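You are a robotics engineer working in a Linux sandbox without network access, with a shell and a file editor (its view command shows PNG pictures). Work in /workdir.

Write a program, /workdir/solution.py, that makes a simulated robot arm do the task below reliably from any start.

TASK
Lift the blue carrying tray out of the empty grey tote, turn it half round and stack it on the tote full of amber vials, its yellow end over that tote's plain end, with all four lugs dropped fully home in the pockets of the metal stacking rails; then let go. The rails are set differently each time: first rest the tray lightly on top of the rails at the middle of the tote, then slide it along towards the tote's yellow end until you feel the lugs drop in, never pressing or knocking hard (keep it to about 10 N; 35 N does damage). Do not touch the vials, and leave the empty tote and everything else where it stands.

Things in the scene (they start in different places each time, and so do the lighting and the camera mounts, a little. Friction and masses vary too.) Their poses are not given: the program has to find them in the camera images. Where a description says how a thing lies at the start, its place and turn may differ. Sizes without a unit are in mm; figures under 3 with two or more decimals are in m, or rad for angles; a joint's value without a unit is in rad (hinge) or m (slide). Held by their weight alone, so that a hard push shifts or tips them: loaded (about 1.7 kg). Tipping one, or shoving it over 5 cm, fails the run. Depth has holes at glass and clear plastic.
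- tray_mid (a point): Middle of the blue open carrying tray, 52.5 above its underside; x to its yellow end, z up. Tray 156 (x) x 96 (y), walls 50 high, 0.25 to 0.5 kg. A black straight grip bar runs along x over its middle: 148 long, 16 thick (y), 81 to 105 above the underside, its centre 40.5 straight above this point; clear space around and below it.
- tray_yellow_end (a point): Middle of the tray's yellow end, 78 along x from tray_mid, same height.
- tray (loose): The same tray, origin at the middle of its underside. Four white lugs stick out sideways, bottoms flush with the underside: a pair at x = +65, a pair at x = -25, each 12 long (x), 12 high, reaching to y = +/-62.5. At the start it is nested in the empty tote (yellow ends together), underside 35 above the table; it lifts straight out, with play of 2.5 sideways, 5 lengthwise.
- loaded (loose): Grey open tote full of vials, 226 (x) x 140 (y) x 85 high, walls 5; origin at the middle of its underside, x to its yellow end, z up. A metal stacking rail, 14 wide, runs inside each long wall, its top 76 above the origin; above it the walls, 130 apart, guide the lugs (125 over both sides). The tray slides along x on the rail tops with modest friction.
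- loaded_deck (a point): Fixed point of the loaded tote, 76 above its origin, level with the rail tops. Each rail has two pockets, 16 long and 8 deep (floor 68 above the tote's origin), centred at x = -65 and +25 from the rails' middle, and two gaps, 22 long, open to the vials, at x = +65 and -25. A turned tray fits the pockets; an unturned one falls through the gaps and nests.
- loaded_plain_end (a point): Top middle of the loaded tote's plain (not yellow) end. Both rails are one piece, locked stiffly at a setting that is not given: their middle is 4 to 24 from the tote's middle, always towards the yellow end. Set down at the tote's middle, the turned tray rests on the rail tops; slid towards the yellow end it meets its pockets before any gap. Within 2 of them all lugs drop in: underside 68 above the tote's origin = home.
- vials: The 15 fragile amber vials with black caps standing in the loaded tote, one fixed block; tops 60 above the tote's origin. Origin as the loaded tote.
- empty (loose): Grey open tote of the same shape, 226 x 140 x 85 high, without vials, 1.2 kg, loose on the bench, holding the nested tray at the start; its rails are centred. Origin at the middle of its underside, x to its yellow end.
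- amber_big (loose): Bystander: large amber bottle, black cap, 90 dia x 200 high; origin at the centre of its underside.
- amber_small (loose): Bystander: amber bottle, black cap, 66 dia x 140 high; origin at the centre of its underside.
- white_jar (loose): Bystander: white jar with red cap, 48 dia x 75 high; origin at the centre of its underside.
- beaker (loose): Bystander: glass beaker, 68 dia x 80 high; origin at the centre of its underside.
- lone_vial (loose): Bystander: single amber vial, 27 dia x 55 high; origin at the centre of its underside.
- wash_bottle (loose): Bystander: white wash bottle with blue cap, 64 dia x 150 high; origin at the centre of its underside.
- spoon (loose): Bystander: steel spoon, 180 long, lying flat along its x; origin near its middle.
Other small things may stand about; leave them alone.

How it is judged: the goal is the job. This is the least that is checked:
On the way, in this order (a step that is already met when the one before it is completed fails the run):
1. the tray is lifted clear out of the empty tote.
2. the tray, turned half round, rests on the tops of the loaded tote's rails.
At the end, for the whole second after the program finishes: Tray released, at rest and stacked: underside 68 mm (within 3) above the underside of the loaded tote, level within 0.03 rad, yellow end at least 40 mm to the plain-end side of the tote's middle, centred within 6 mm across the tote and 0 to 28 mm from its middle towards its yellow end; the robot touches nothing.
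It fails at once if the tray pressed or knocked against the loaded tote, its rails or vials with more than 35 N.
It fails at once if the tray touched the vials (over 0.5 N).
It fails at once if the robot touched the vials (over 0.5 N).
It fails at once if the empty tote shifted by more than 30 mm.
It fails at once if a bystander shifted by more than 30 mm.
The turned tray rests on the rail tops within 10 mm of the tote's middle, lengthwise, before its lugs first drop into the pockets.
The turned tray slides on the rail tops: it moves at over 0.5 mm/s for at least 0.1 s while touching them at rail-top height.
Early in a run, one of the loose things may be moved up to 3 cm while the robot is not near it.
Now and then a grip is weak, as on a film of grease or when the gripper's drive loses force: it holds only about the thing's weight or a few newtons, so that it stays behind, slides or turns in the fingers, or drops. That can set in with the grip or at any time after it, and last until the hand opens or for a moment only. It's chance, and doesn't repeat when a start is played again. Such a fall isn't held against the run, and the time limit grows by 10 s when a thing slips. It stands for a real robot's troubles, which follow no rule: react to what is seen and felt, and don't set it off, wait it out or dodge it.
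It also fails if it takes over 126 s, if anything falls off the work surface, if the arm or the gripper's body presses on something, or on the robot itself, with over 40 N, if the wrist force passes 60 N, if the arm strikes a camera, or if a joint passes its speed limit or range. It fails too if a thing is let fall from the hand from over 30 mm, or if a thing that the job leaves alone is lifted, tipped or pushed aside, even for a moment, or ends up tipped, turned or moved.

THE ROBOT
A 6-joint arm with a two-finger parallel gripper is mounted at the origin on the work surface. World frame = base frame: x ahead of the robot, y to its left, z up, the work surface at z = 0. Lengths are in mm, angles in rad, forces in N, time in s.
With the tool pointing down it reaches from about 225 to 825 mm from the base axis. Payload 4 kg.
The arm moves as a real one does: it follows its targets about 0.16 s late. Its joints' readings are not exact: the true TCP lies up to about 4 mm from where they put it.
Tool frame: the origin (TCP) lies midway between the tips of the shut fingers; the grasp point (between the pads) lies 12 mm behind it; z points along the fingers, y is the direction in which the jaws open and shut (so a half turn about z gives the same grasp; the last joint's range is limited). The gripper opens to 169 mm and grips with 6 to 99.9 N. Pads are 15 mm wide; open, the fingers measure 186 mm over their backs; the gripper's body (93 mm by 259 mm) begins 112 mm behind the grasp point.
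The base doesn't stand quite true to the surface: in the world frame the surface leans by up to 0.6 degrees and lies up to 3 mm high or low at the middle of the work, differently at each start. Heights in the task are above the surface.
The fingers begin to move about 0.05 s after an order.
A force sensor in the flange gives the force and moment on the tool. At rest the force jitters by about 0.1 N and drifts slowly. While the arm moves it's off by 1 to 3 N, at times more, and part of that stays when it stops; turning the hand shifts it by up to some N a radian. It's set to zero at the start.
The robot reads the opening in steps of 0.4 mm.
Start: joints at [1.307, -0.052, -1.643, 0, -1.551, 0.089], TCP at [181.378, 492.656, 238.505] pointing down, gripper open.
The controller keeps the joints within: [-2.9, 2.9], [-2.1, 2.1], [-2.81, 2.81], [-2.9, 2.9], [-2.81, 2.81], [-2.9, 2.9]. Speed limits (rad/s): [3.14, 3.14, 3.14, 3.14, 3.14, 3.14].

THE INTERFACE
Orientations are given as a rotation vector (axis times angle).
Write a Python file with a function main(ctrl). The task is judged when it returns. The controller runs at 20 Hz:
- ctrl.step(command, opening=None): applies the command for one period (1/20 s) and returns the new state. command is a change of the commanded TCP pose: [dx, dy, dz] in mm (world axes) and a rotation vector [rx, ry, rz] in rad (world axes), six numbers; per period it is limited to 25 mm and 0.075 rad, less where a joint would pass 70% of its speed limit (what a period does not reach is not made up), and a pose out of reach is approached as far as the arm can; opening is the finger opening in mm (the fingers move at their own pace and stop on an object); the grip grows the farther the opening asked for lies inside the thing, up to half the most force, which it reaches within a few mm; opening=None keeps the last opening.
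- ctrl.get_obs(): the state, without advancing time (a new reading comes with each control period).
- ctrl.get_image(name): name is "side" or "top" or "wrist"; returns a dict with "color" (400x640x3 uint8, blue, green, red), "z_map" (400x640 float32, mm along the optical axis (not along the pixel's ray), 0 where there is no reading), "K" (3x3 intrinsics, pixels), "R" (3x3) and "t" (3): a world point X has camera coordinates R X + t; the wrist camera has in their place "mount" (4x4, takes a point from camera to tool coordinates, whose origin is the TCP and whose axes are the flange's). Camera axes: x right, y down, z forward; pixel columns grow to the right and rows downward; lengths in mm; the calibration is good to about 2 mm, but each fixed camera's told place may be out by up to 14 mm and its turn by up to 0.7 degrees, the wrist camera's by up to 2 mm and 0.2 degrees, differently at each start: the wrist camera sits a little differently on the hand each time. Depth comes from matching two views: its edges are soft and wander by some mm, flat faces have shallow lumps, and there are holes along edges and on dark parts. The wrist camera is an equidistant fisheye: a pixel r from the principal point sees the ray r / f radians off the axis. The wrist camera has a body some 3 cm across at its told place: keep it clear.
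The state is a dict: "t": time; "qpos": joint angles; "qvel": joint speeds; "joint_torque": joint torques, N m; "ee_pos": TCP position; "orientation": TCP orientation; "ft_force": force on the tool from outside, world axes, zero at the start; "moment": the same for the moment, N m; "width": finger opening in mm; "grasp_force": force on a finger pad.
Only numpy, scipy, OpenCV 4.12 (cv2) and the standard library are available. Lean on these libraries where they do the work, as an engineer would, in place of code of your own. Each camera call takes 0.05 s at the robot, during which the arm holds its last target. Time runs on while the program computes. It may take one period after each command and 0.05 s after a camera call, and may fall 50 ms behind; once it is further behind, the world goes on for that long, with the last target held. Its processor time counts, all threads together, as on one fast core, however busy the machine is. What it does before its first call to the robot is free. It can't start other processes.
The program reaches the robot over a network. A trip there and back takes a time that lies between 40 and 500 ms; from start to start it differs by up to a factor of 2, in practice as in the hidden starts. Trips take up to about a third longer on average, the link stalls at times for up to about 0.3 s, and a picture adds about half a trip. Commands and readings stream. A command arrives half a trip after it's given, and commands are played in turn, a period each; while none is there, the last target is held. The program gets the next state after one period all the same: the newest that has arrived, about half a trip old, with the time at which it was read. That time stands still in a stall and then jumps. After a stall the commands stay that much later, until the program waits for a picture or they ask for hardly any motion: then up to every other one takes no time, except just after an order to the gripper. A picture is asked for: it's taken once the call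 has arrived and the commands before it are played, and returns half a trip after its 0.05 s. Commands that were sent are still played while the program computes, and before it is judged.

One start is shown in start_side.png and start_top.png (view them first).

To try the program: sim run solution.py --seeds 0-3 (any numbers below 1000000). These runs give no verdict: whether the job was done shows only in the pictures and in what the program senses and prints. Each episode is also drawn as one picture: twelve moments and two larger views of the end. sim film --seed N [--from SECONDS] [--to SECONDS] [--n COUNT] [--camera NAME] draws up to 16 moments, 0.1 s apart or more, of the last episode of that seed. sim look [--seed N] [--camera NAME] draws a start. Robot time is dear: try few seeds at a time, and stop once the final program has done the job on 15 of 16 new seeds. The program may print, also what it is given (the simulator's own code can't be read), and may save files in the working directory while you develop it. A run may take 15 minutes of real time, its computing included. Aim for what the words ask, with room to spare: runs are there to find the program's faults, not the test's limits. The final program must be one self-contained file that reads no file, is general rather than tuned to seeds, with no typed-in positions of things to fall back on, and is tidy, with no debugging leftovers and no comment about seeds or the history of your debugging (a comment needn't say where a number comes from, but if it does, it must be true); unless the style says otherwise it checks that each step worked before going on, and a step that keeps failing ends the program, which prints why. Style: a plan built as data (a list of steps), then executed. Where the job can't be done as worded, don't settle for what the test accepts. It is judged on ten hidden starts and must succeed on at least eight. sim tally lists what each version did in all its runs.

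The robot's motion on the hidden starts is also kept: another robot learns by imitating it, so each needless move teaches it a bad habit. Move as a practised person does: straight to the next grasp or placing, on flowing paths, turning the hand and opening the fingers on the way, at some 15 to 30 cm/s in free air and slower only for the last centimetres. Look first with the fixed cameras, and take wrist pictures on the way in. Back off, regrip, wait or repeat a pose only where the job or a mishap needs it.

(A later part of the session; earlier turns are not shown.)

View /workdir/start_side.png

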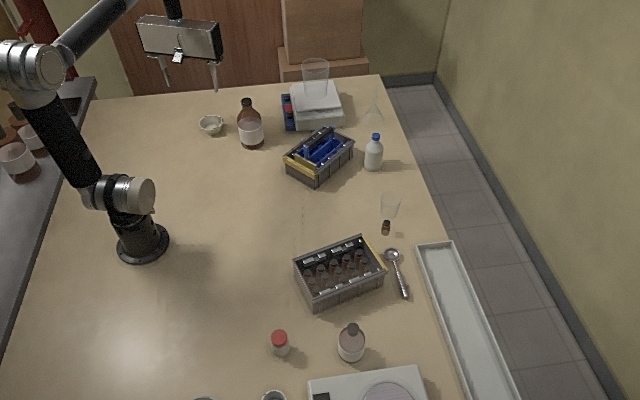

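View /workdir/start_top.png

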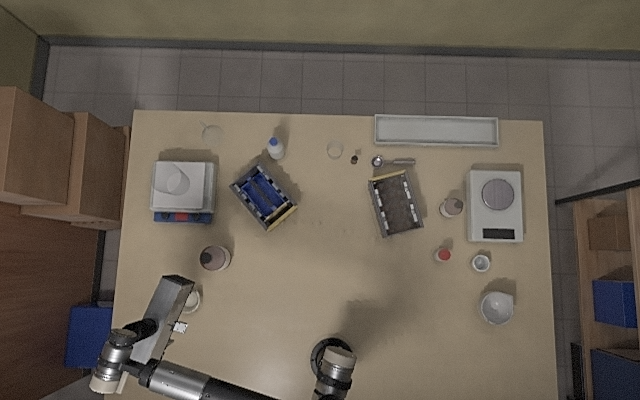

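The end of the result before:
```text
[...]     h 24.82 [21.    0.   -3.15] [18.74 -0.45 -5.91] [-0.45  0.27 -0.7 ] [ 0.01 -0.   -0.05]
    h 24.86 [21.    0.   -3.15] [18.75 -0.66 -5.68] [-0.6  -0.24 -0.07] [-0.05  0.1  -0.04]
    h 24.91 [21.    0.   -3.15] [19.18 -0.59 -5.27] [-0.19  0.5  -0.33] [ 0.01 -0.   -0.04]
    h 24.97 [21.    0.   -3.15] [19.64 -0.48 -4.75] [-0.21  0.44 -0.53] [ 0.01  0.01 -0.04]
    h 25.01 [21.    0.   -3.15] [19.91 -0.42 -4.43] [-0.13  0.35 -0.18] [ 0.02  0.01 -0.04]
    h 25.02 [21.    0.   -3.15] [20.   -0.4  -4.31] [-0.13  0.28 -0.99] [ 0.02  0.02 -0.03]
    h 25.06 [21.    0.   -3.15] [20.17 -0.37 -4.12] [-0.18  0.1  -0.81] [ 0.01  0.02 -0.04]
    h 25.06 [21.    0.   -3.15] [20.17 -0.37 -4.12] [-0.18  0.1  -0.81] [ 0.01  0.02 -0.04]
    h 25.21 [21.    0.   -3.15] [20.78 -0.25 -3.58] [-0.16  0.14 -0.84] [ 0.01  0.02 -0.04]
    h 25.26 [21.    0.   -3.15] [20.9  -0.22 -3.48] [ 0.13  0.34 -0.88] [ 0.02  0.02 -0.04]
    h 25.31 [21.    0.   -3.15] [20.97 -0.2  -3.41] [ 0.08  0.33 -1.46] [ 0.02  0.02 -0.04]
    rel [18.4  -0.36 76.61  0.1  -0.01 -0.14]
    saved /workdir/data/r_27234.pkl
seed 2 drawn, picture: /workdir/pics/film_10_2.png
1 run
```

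```bash
cd /workdir; cat > lg.py <<'E'
import pickle,sys,numpy as np
np.set_printoptions(precision=2,suppress=True,linewidth=220)
d=pickle.load(open(sys.argv[1],'rb'));a,b,st=map(float,sys.argv[2:5]);p0=np.array([181.378,492.656,238.505])
q0=None
for i,(cum,c,op,o) in enumerate(d['log']):
    if a<=o['t']<=b and i%int(st)==0:
        if q0 is None:q0=o['qpos']
        print('%.2f'%o['t'],cum+p0,o['ee_pos'],'F',o['ft_force'],'w %.1f %.1f'%(o['width'],o['grasp_force']),*(((o['qpos']-q0)*1000,o['joint_torque']) if len(sys.argv)>5 else (o['moment'],)))
E
python lg.py data/r_27234.pkl 4 9 2; python lg.py data/r_27234.pkl 15.5 26 5 q
```

View /workdir/pics/film_10_2.png

```text
4.03 [ 591.13 -182.96  190.21] [ 573.22 -158.76  230.16] F [-3.02 -1.17  0.55] w 59.8 0.0 [-0.04 -0.13 -0.04]
4.12 [ 591.13 -182.96  190.21] [ 581.32 -173.27  216.54] F [-4.64 -1.93  0.77] w 59.8 0.0 [-0.13 -0.09 -0.04]
4.77 [ 591.03 -182.94  190.14] [ 591.58 -181.85  190.65] F [-4.08 -0.32  0.38] w 59.8 0.0 [-0.01 -0.03 -0.03]
4.87 [ 588.32 -182.54  187.86] [ 591.5  -181.97  190.45] F [-3.89 -0.51  0.33] w 59.8 0.0 [ 0.   -0.03 -0.03]
4.97 [ 582.34 -181.64  180.41] [ 591.36 -182.34  190.33] F [-3.81 -0.48  0.41] w 59.8 0.0 [ 0.01 -0.04 -0.03]
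5.06 [ 577.62 -180.94  167.81] [ 591.25 -182.63  190.27] F [-3.99 -0.06  0.18] w 59.8 0.0 [ 0.01 -0.04 -0.03]
5.13 [ 576.7  -180.8   152.99] [ 591.17 -182.81  190.19] F [-3.93 -0.35  0.38] w 59.8 0.0 [ 0.01 -0.05 -0.03]
5.28 [ 576.7 -180.8  138.1] [ 588.96 -182.65  186.68] F [-3.35 -0.38  0.86] w 59.8 0.0 [ 0.   -0.09 -0.03]
5.38 [ 576.7  -180.8   123.91] [ 584.38 -182.03  180.98] F [-4.21  0.39  0.81] w 59.8 0.0 [ 0.   -0.04 -0.03]
5.47 [ 576.7  -180.8   113.68] [ 579.48 -181.34  171.13] F [-3.95 -0.73  0.89] w 59.8 0.0 [-0.   -0.02 -0.03]
5.56 [ 576.7  -180.8   109.03] [ 576.36 -180.73  160.57] F [-5.27  0.33  0.39] w 59.8 0.0 [-0.01  0.01 -0.03]
5.67 [ 576.7  -180.8   108.33] [ 576.44 -180.82  148.08] F [-4.01 -0.8   0.56] w 59.8 0.0 [-0.02 -0.02 -0.03]
5.76 [ 576.7  -180.8   108.33] [ 576.76 -180.83  135.56] F [-3.74 -0.67  0.83] w 59.8 0.0 [-0.01 -0.04 -0.03]
5.88 [ 576.7  -180.8   108.33] [ 576.72 -180.77  120.8 ] F [-4.06 -0.86 -0.17] w 59.8 0.0 [-0.01 -0.03 -0.03]
5.97 [ 576.7  -180.8   108.33] [ 576.61 -180.75  113.32] F [-4.54 -0.17 -0.45] w 59.8 0.0 [-0.01 -0.03 -0.03]
6.07 [ 576.7  -180.8   108.33] [ 576.66 -180.77  109.78] F [-4.36 -0.21  0.13] w 59.8 0.0 [-0.02 -0.03 -0.03]
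6.13 [ 576.7  -180.8   108.33] [ 576.81 -180.8   109.07] F [-4.11 -0.18  0.15] w 59.8 0.0 [-0.01 -0.03 -0.02]
6.27 [ 576.7  -180.8   108.33] [ 577.11 -180.88  108.72] F [-3.72 -0.58  0.5 ] w 38.7 0.0 [-0.   -0.04 -0.03]
6.36 [ 576.7  -180.8   108.33] [ 577.09 -180.98  108.63] F [-0.79  0.33  0.89] w 16.2 5.1 [-0.82  0.65 -0.02]
6.47 [ 576.7  -180.8   108.33] [ 577.05 -180.81  108.57] F [-4.4  -0.61  0.99] w 15.5 49.9 [-0.04 -0.03 -0.03]
6.58 [ 576.7  -180.8   108.33] [ 577.06 -180.82  108.57] F [-4.18 -0.94  0.43] w 15.5 50.0 [-0.06 -0.04 -0.04]
6.67 [ 576.7  -180.8   108.33] [ 577.05 -180.81  108.56] F [-4.59 -0.71  1.35] w 15.5 49.9 [-0.05 -0.02 -0.04]
6.78 [ 576.7  -180.8   108.33] [ 577.06 -180.82  108.56] F [-4.61 -0.48  1.63] w 15.5 49.9 [-0.04 -0.02 -0.04]
6.88 [ 576.7  -180.8   108.33] [ 577.06 -180.82  108.55] F [-4.49 -0.83  2.1 ] w 15.5 49.9 [-0.04 -0.02 -0.03]
6.97 [ 576.7  -180.8   108.33] [ 577.05 -180.82  108.55] F [-4.48 -0.7   2.35] w 15.5 49.9 [-0.05 -0.02 -0.04]
7.08 [ 576.7  -180.8   108.42] [ 577.06 -180.82  108.55] F [-4.16 -0.36  2.53] w 15.5 49.9 [-0.04 -0.02 -0.04]
7.17 [ 576.7  -180.8   111.48] [ 577.06 -180.82  108.54] F [-4.25 -0.21  2.65] w 15.5 49.9 [-0.04 -0.01 -0.03]
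7.23 [ 576.7  -180.8   121.47] [ 577.06 -180.82  108.54] F [-4.39 -0.88  2.96] w 15.5 49.9 [-0.04 -0.02 -0.05]
7.36 [ 576.7  -180.8   138.37] [ 577.06 -180.82  108.54] F [-4.51 -0.5   3.16] w 15.5 49.9 [-0.04 -0.02 -0.05]
7.47 [ 576.7  -180.8   158.12] [ 577.06 -180.82  108.54] F [-4.43 -0.5   3.24] w 15.5 49.9 [-0.04 -0.04 -0.05]
7.58 [ 576.73 -180.2   175.02] [ 576.68 -180.69  108.57] F [-1.43 -1.01 -0.58] w 15.5 50.0 [-0.11 -0.56 -0.05]
7.67 [ 576.94 -176.01  185.  ] [ 573.15 -179.73  111.09] F [-4.3   0.18 -7.47] w 15.5 50.0 [ 0.15 -0.1  -0.04]
7.74 [ 577.45 -166.03  188.06] [ 573.59 -179.78  120.23] F [-4.13 -0.51 -6.89] w 15.8 50.0 [ 0.04 -0.13 -0.05]
7.88 [ 578.25 -150.25  188.16] [ 575.48 -180.21  145.58] F [-4.5  -1.33 -4.43] w 15.8 49.9 [-0.05 -0.11 -0.03]
7.96 [ 579.22 -130.89  188.16] [ 575.99 -180.32  161.06] F [-4.49 -0.65 -3.54] w 15.8 49.9 [-0.04 -0.08 -0.03]
8.05 [ 580.23 -110.93  188.16] [ 576.04 -179.9   174.68] F [-3.95 -0.17 -2.85] w 15.8 49.9 [-0.04 -0.08 -0.04]
8.18 [581.24 -90.97 188.16] [ 576.51 -172.28  184.6 ] F [-4.44 -2.47 -3.82] w 15.8 49.9 [-0.2  -0.05 -0.04]
8.28 [582.25 -71.01 188.16] [ 578.32 -158.65  188.53] F [-4.61 -2.16 -3.32] w 15.8 49.9 [-0.14 -0.01 -0.02]
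8.36 [583.26 -51.04 188.16] [ 579.99 -143.89  189.43] F [-4.75 -1.1  -4.06] w 15.8 49.9 [-0.01  0.   -0.02]
8.43 [584.27 -31.08 188.16] [ 580.32 -131.27  189.19] F [-3.15 -1.87 -4.26] w 15.8 49.9 [-0.01 -0.06 -0.02]
8.57 [585.28 -11.12 188.16] [ 581.24 -101.47  189.01] F [-3.52 -1.75 -5.58] w 15.8 49.9 [-0.01 -0.05 -0.03]
8.68 [586.29   8.85 188.16] [582.02 -80.77 189.01] F [-3.59 -0.61 -4.28] w 15.8 49.9 [-0.01 -0.04 -0.03]
8.78 [587.3   28.81 188.16] [582.97 -59.56 189.  ] F [-3.52 -0.08 -4.66] w 15.8 49.9 [ 0.3  -0.07 -0.02]
8.82 [588.31  48.77 188.16] [583.36 -51.31 189.01] F [-3.66 -2.06 -4.53] w 15.8 49.9 [-0.03 -0.05 -0.04]
8.95 [589.32  68.74 188.16] [584.55 -24.61 189.01] F [-4.52 -1.31 -4.9 ] w 15.8 49.9 [ 0.02 -0.04 -0.04]
15.61 [585.19 159.96 157.67] [585.19 159.96 158.34] F [-3.19 -0.9  -3.57] w 15.8 49.9 [0. 0. 0. 0. 0. 0.] [ -0.93 -25.82  20.59  -1.34   0.6   -0.16]
15.84 [585.19 159.96 157.3 ] [585.19 159.95 157.99] F [-3.15 -1.12 -3.73] w 15.8 49.9 [-0.    0.14 -0.5  -0.    0.64 -0.  ] [ -0.91 -25.83  20.36  -1.31   0.67  -0.14]
16.10 [585.19 159.97 156.92] [585.19 159.95 157.6 ] F [-3.23 -0.9  -3.59] w 15.8 49.9 [ 0.    0.3  -1.05 -0.    1.34  0.  ] [ -0.8  -25.68  20.46  -1.46   0.58  -0.06]
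16.32 [585.19 159.97 156.55] [585.19 159.96 157.28] F [-3.06 -1.12 -3.75] w 15.8 49.9 [ 0.    0.43 -1.51  0.    1.93  0.  ] [ -0.7  -25.79  20.41  -1.41   0.56  -0.09]
16.60 [585.19 159.97 156.17] [585.22 159.96 156.89] F [-2.96 -1.12 -3.35] w 15.8 49.9 [-0.    0.57 -2.06 -0.01  2.7  -0.  ] [ -0.53 -25.46  20.36  -1.5    0.69  -0.06]
16.79 [585.19 159.97 155.8 ] [585.28 159.97 156.83] F [-2.78 -1.4  -2.29] w 15.8 49.9 [-0.01  0.54 -2.23 -0.03  3.06 -0.09] [ -0.37 -25.13  19.63  -1.52   0.72  -0.04]
17.11 [585.19 159.97 155.57] [585.3  159.97 156.78] F [-4.27 -1.53  1.97] w 15.8 49.9 [ 0.    0.44 -2.42 -0.06  3.33 -0.09] [ -0.15 -23.77  18.03  -1.53   1.1   -0.01]
17.31 [585.19 159.97 155.57] [585.32 159.98 156.74] F [-5.17 -1.53  6.02] w 15.8 49.9 [ 0.01  0.35 -2.6  -0.07  3.57 -0.09] [ -0.1  -22.38  16.51  -1.43   1.59  -0.01]
17.62 [585.19 159.97 155.57] [585.32 159.98 156.73] F [-5.74 -1.64  7.04] w 15.8 49.9 [ 0.01  0.33 -2.64 -0.08  3.63 -0.08] [ -0.05 -22.3   16.25  -1.61   1.68  -0.15]
17.86 [585.63 159.86 155.61] [585.32 159.97 156.74] F [-5.61 -1.66  6.95] w 15.8 49.9 [ 0.01  0.33 -2.64 -0.08  3.63 -0.08] [ -0.06 -22.29  16.23  -1.48   1.62  -0.02]
18.10 [586.35 159.68 155.67] [585.32 159.97 156.73] F [-5.59 -1.49  6.94] w 15.8 49.9 [ 0.01  0.33 -2.64 -0.08  3.63 -0.08] [ -0.27 -21.67  16.56  -1.56   1.76  -0.11]
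18.37 [587.08 159.5  155.73] [585.33 159.97 156.71] F [-5.92 -1.65  9.91] w 15.8 49.9 [ 0.01  0.43 -2.57 -0.1   3.59 -0.19] [ -1.37 -18.6   19.39  -1.54   1.58  -0.01]
18.60 [587.81 159.31 155.85] [585.46 159.99 156.68] F [-6.66 -1.51 12.21] w 15.8 49.9 [ 0.01  0.83 -2.19 -0.16  3.53 -0.27] [ -2.37 -17.11  21.17  -1.51   1.43  -0.09]
18.86 [588.54 159.13 155.99] [586.19 160.02 156.69] F [-6.86 -0.93 12.32] w 15.8 49.9 [-0.37  2.37 -0.46 -0.13  3.54 -0.96] [ -2.43 -17.18  21.44  -1.52   1.33   0.  ]
18.97 [589.26 158.95 156.12] [586.53 160.01 156.69] F [-6.78 -0.53 11.76] w 15.8 49.9 [-0.57  3.05  0.31 -0.12  3.55 -1.25] [ -2.58 -17.32  21.39  -1.59   1.3   -0.03]
19.33 [589.99 158.76 156.24] [587.6 159.9 156.7] F [-6.75 -0.69 11.1 ] w 15.8 49.9 [-1.35  5.23  2.76 -0.1   3.56 -2.17] [ -2.71 -17.71  21.63  -1.47   1.07  -0.2 ]
19.61 [590.72 158.58 156.36] [588.29 159.81 156.71] F [-6.97 -0.59 10.59] w 15.8 49.9 [-1.89  6.62  4.32 -0.09  3.58 -2.78] [ -2.78 -17.91  21.89  -1.55   1.02  -0.11]
19.87 [591.45 158.39 156.46] [589.14 159.66 156.71] F [-6.92 -0.33 10.08] w 15.8 49.9 [-2.58  8.3   6.22 -0.09  3.59 -3.56] [ -2.75 -18.18  22.08  -1.56   0.75  -0.15]
20.11 [592.17 158.21 156.56] [589.94 159.51 156.72] F [-6.78 -0.63  9.35] w 15.8 49.9 [-3.24  9.89  8.   -0.09  3.59 -4.28] [ -2.69 -18.53  22.27  -1.52   0.48  -0.1 ]
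20.37 [592.9  158.03 156.65] [590.7  159.35 156.73] F [-6.99 -0.52  9.06] w 15.8 49.9 [-3.92 11.58  9.92 -0.08  3.37 -5.06] [ -2.74 -18.74  22.36  -1.44   0.42  -0.05]
20.61 [593.63 157.84 156.74] [591.39 159.18 156.74] F [-6.32 -0.42  8.97] w 15.8 49.9 [-4.56 13.16 11.71 -0.07  3.07 -5.73] [ -2.83 -18.9   22.5   -1.48   0.41  -0.12]
20.85 [594.35 157.66 156.82] [592.08 158.99 156.74] F [-6.46 -0.61  8.64] w 15.8 49.9 [-5.23 14.74 13.49 -0.07  2.78 -6.38] [ -2.76 -19.12  22.59  -1.47   0.46  -0.07]
21.12 [595.08 157.48 156.91] [592.83 158.78 156.74] F [-6.45 -0.3   8.52] w 15.8 49.9 [-5.96 16.48 15.45 -0.07  2.46 -7.11] [ -2.8  -19.39  22.85  -1.47   0.39  -0.04]
21.34 [595.81 157.29 156.98] [593.47 158.61 156.74] F [-6.35 -0.39  8.12] w 15.8 49.9 [-6.58 17.94 17.11 -0.07  2.19 -7.72] [ -2.72 -19.5   22.92  -1.43   0.41  -0.12]
21.61 [596.54 157.11 157.06] [594.23 158.39 156.74] F [-6.26 -0.37  7.68] w 15.8 49.9 [-7.31 19.68 19.07 -0.07  1.86 -8.44] [ -2.74 -19.76  22.99  -1.44   0.34  -0.05]
21.84 [597.26 156.92 157.13] [594.89 158.21 156.75] F [-5.83 -0.86  7.64] w 15.8 49.9 [-7.95 21.19 20.8  -0.07  1.58 -9.08] [ -2.63 -19.92  23.1   -1.37   0.39  -0.16]
22.11 [597.99 156.74 157.19] [595.65 157.99 156.75] F [-6.11 -0.68  7.36] w 15.8 49.9 [-8.69 22.93 22.75 -0.06  1.25 -9.79] [ -2.73 -20.    23.25  -1.4    0.35  -0.1 ]
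22.34 [598.72 156.56 157.26] [596.31 157.8  156.75] F [-5.67 -0.81  7.37] w 15.8 49.9 [ -9.34  24.45  24.48  -0.07   0.97 -10.43] [ -2.72 -20.26  23.26  -1.46   0.34  -0.08]
22.62 [599.45 156.37 157.31] [597.09 157.58 156.75] F [-5.92 -1.13  6.99] w 15.8 49.9 [-10.09  26.24  26.5   -0.07   0.63 -11.17] [ -2.75 -20.34  23.4   -1.49   0.33  -0.04]
22.87 [600.17 156.19 157.37] [597.8  157.38 156.75] F [-5.78 -0.8   6.93] w 15.8 49.9 [-10.77  27.87  28.35  -0.06   0.34 -11.83] [ -2.74 -20.5   23.52  -1.44   0.27  -0.09]
23.11 [600.9  156.01 157.43] [598.49 157.19 156.75] F [-6.2  -1.17  6.92] w 15.8 49.9 [-11.43  29.44  30.13  -0.07   0.06 -12.48] [ -2.64 -20.62  23.67  -1.49   0.34  -0.14]
23.32 [601.63 155.82 157.49] [599.11 157.02 156.74] F [-6.05 -0.64  6.53] w 15.8 49.9 [-12.02  30.85  31.73  -0.07  -0.2  -13.06] [ -2.76 -20.94  23.72  -1.48   0.26  -0.17]
23.59 [602.36 155.64 157.54] [599.87 156.8  156.73] F [-5.66 -0.57  6.82] w 15.8 49.9 [-12.74  32.59  33.7   -0.07  -0.51 -13.77] [ -2.67 -20.95  23.81  -1.34   0.31  -0.12]
23.87 [603.08 155.46 157.59] [600.65 156.58 156.72] F [-5.87 -0.86  6.52] w 15.8 49.9 [-13.49  34.39  35.71  -0.06  -0.83 -14.43] [ -2.6  -21.23  23.98  -1.44   0.23  -0.1 ]
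24.11 [603.81 155.27 157.64] [601.33 156.39 156.69] F [-5.64 -0.21  6.44] w 15.8 49.9 [-14.14  35.99  37.48  -0.06  -1.1  -14.92] [ -2.51 -21.4   24.01  -1.46   0.18  -0.14]
24.37 [604.54 155.09 157.68] [602.04 156.18 156.63] F [-5.4  -0.69  5.63] w 15.8 49.9 [-14.83  37.71  39.34  -0.06  -1.39 -15.21] [ -2.63 -21.65  24.33  -1.38   0.26  -0.11]
24.61 [605.27 154.91 157.71] [602.75 155.95 156.2 ] F [-3.25 -0.04  2.06] w 15.8 50.0 [-15.54  39.83  40.98  -0.07  -1.36 -11.63] [ -2.53 -24.27  25.5   -1.43  -0.14  -0.19]
24.86 [605.56 154.83 157.7 ] [603.25 154.79 155.28] F [-3.78 -1.55 -3.98] w 15.8 49.9 [-17.58  43.52  43.52  -0.06  -3.23 -19.39] [ -1.75 -27.36  29.26  -1.21  -0.35   0.01]
25.06 [605.56 154.83 157.7 ] [604.7  154.71 156.83] F [-3.29 -1.32 -4.72] w 15.8 49.9 [-18.44  44.22  47.18  -0.06  -4.01 -19.19] [ -1.79 -27.19  28.92  -1.08  -0.52   0.01]
25.34 [605.56 154.83 157.7 ] [605.54 154.68 157.58] F [-3.16 -1.52 -5.11] w 15.8 49.9 [-18.92  45.03  49.49  -0.06  -4.61 -19.17] [ -1.83 -27.35  28.99  -1.06  -0.53   0.11]
```

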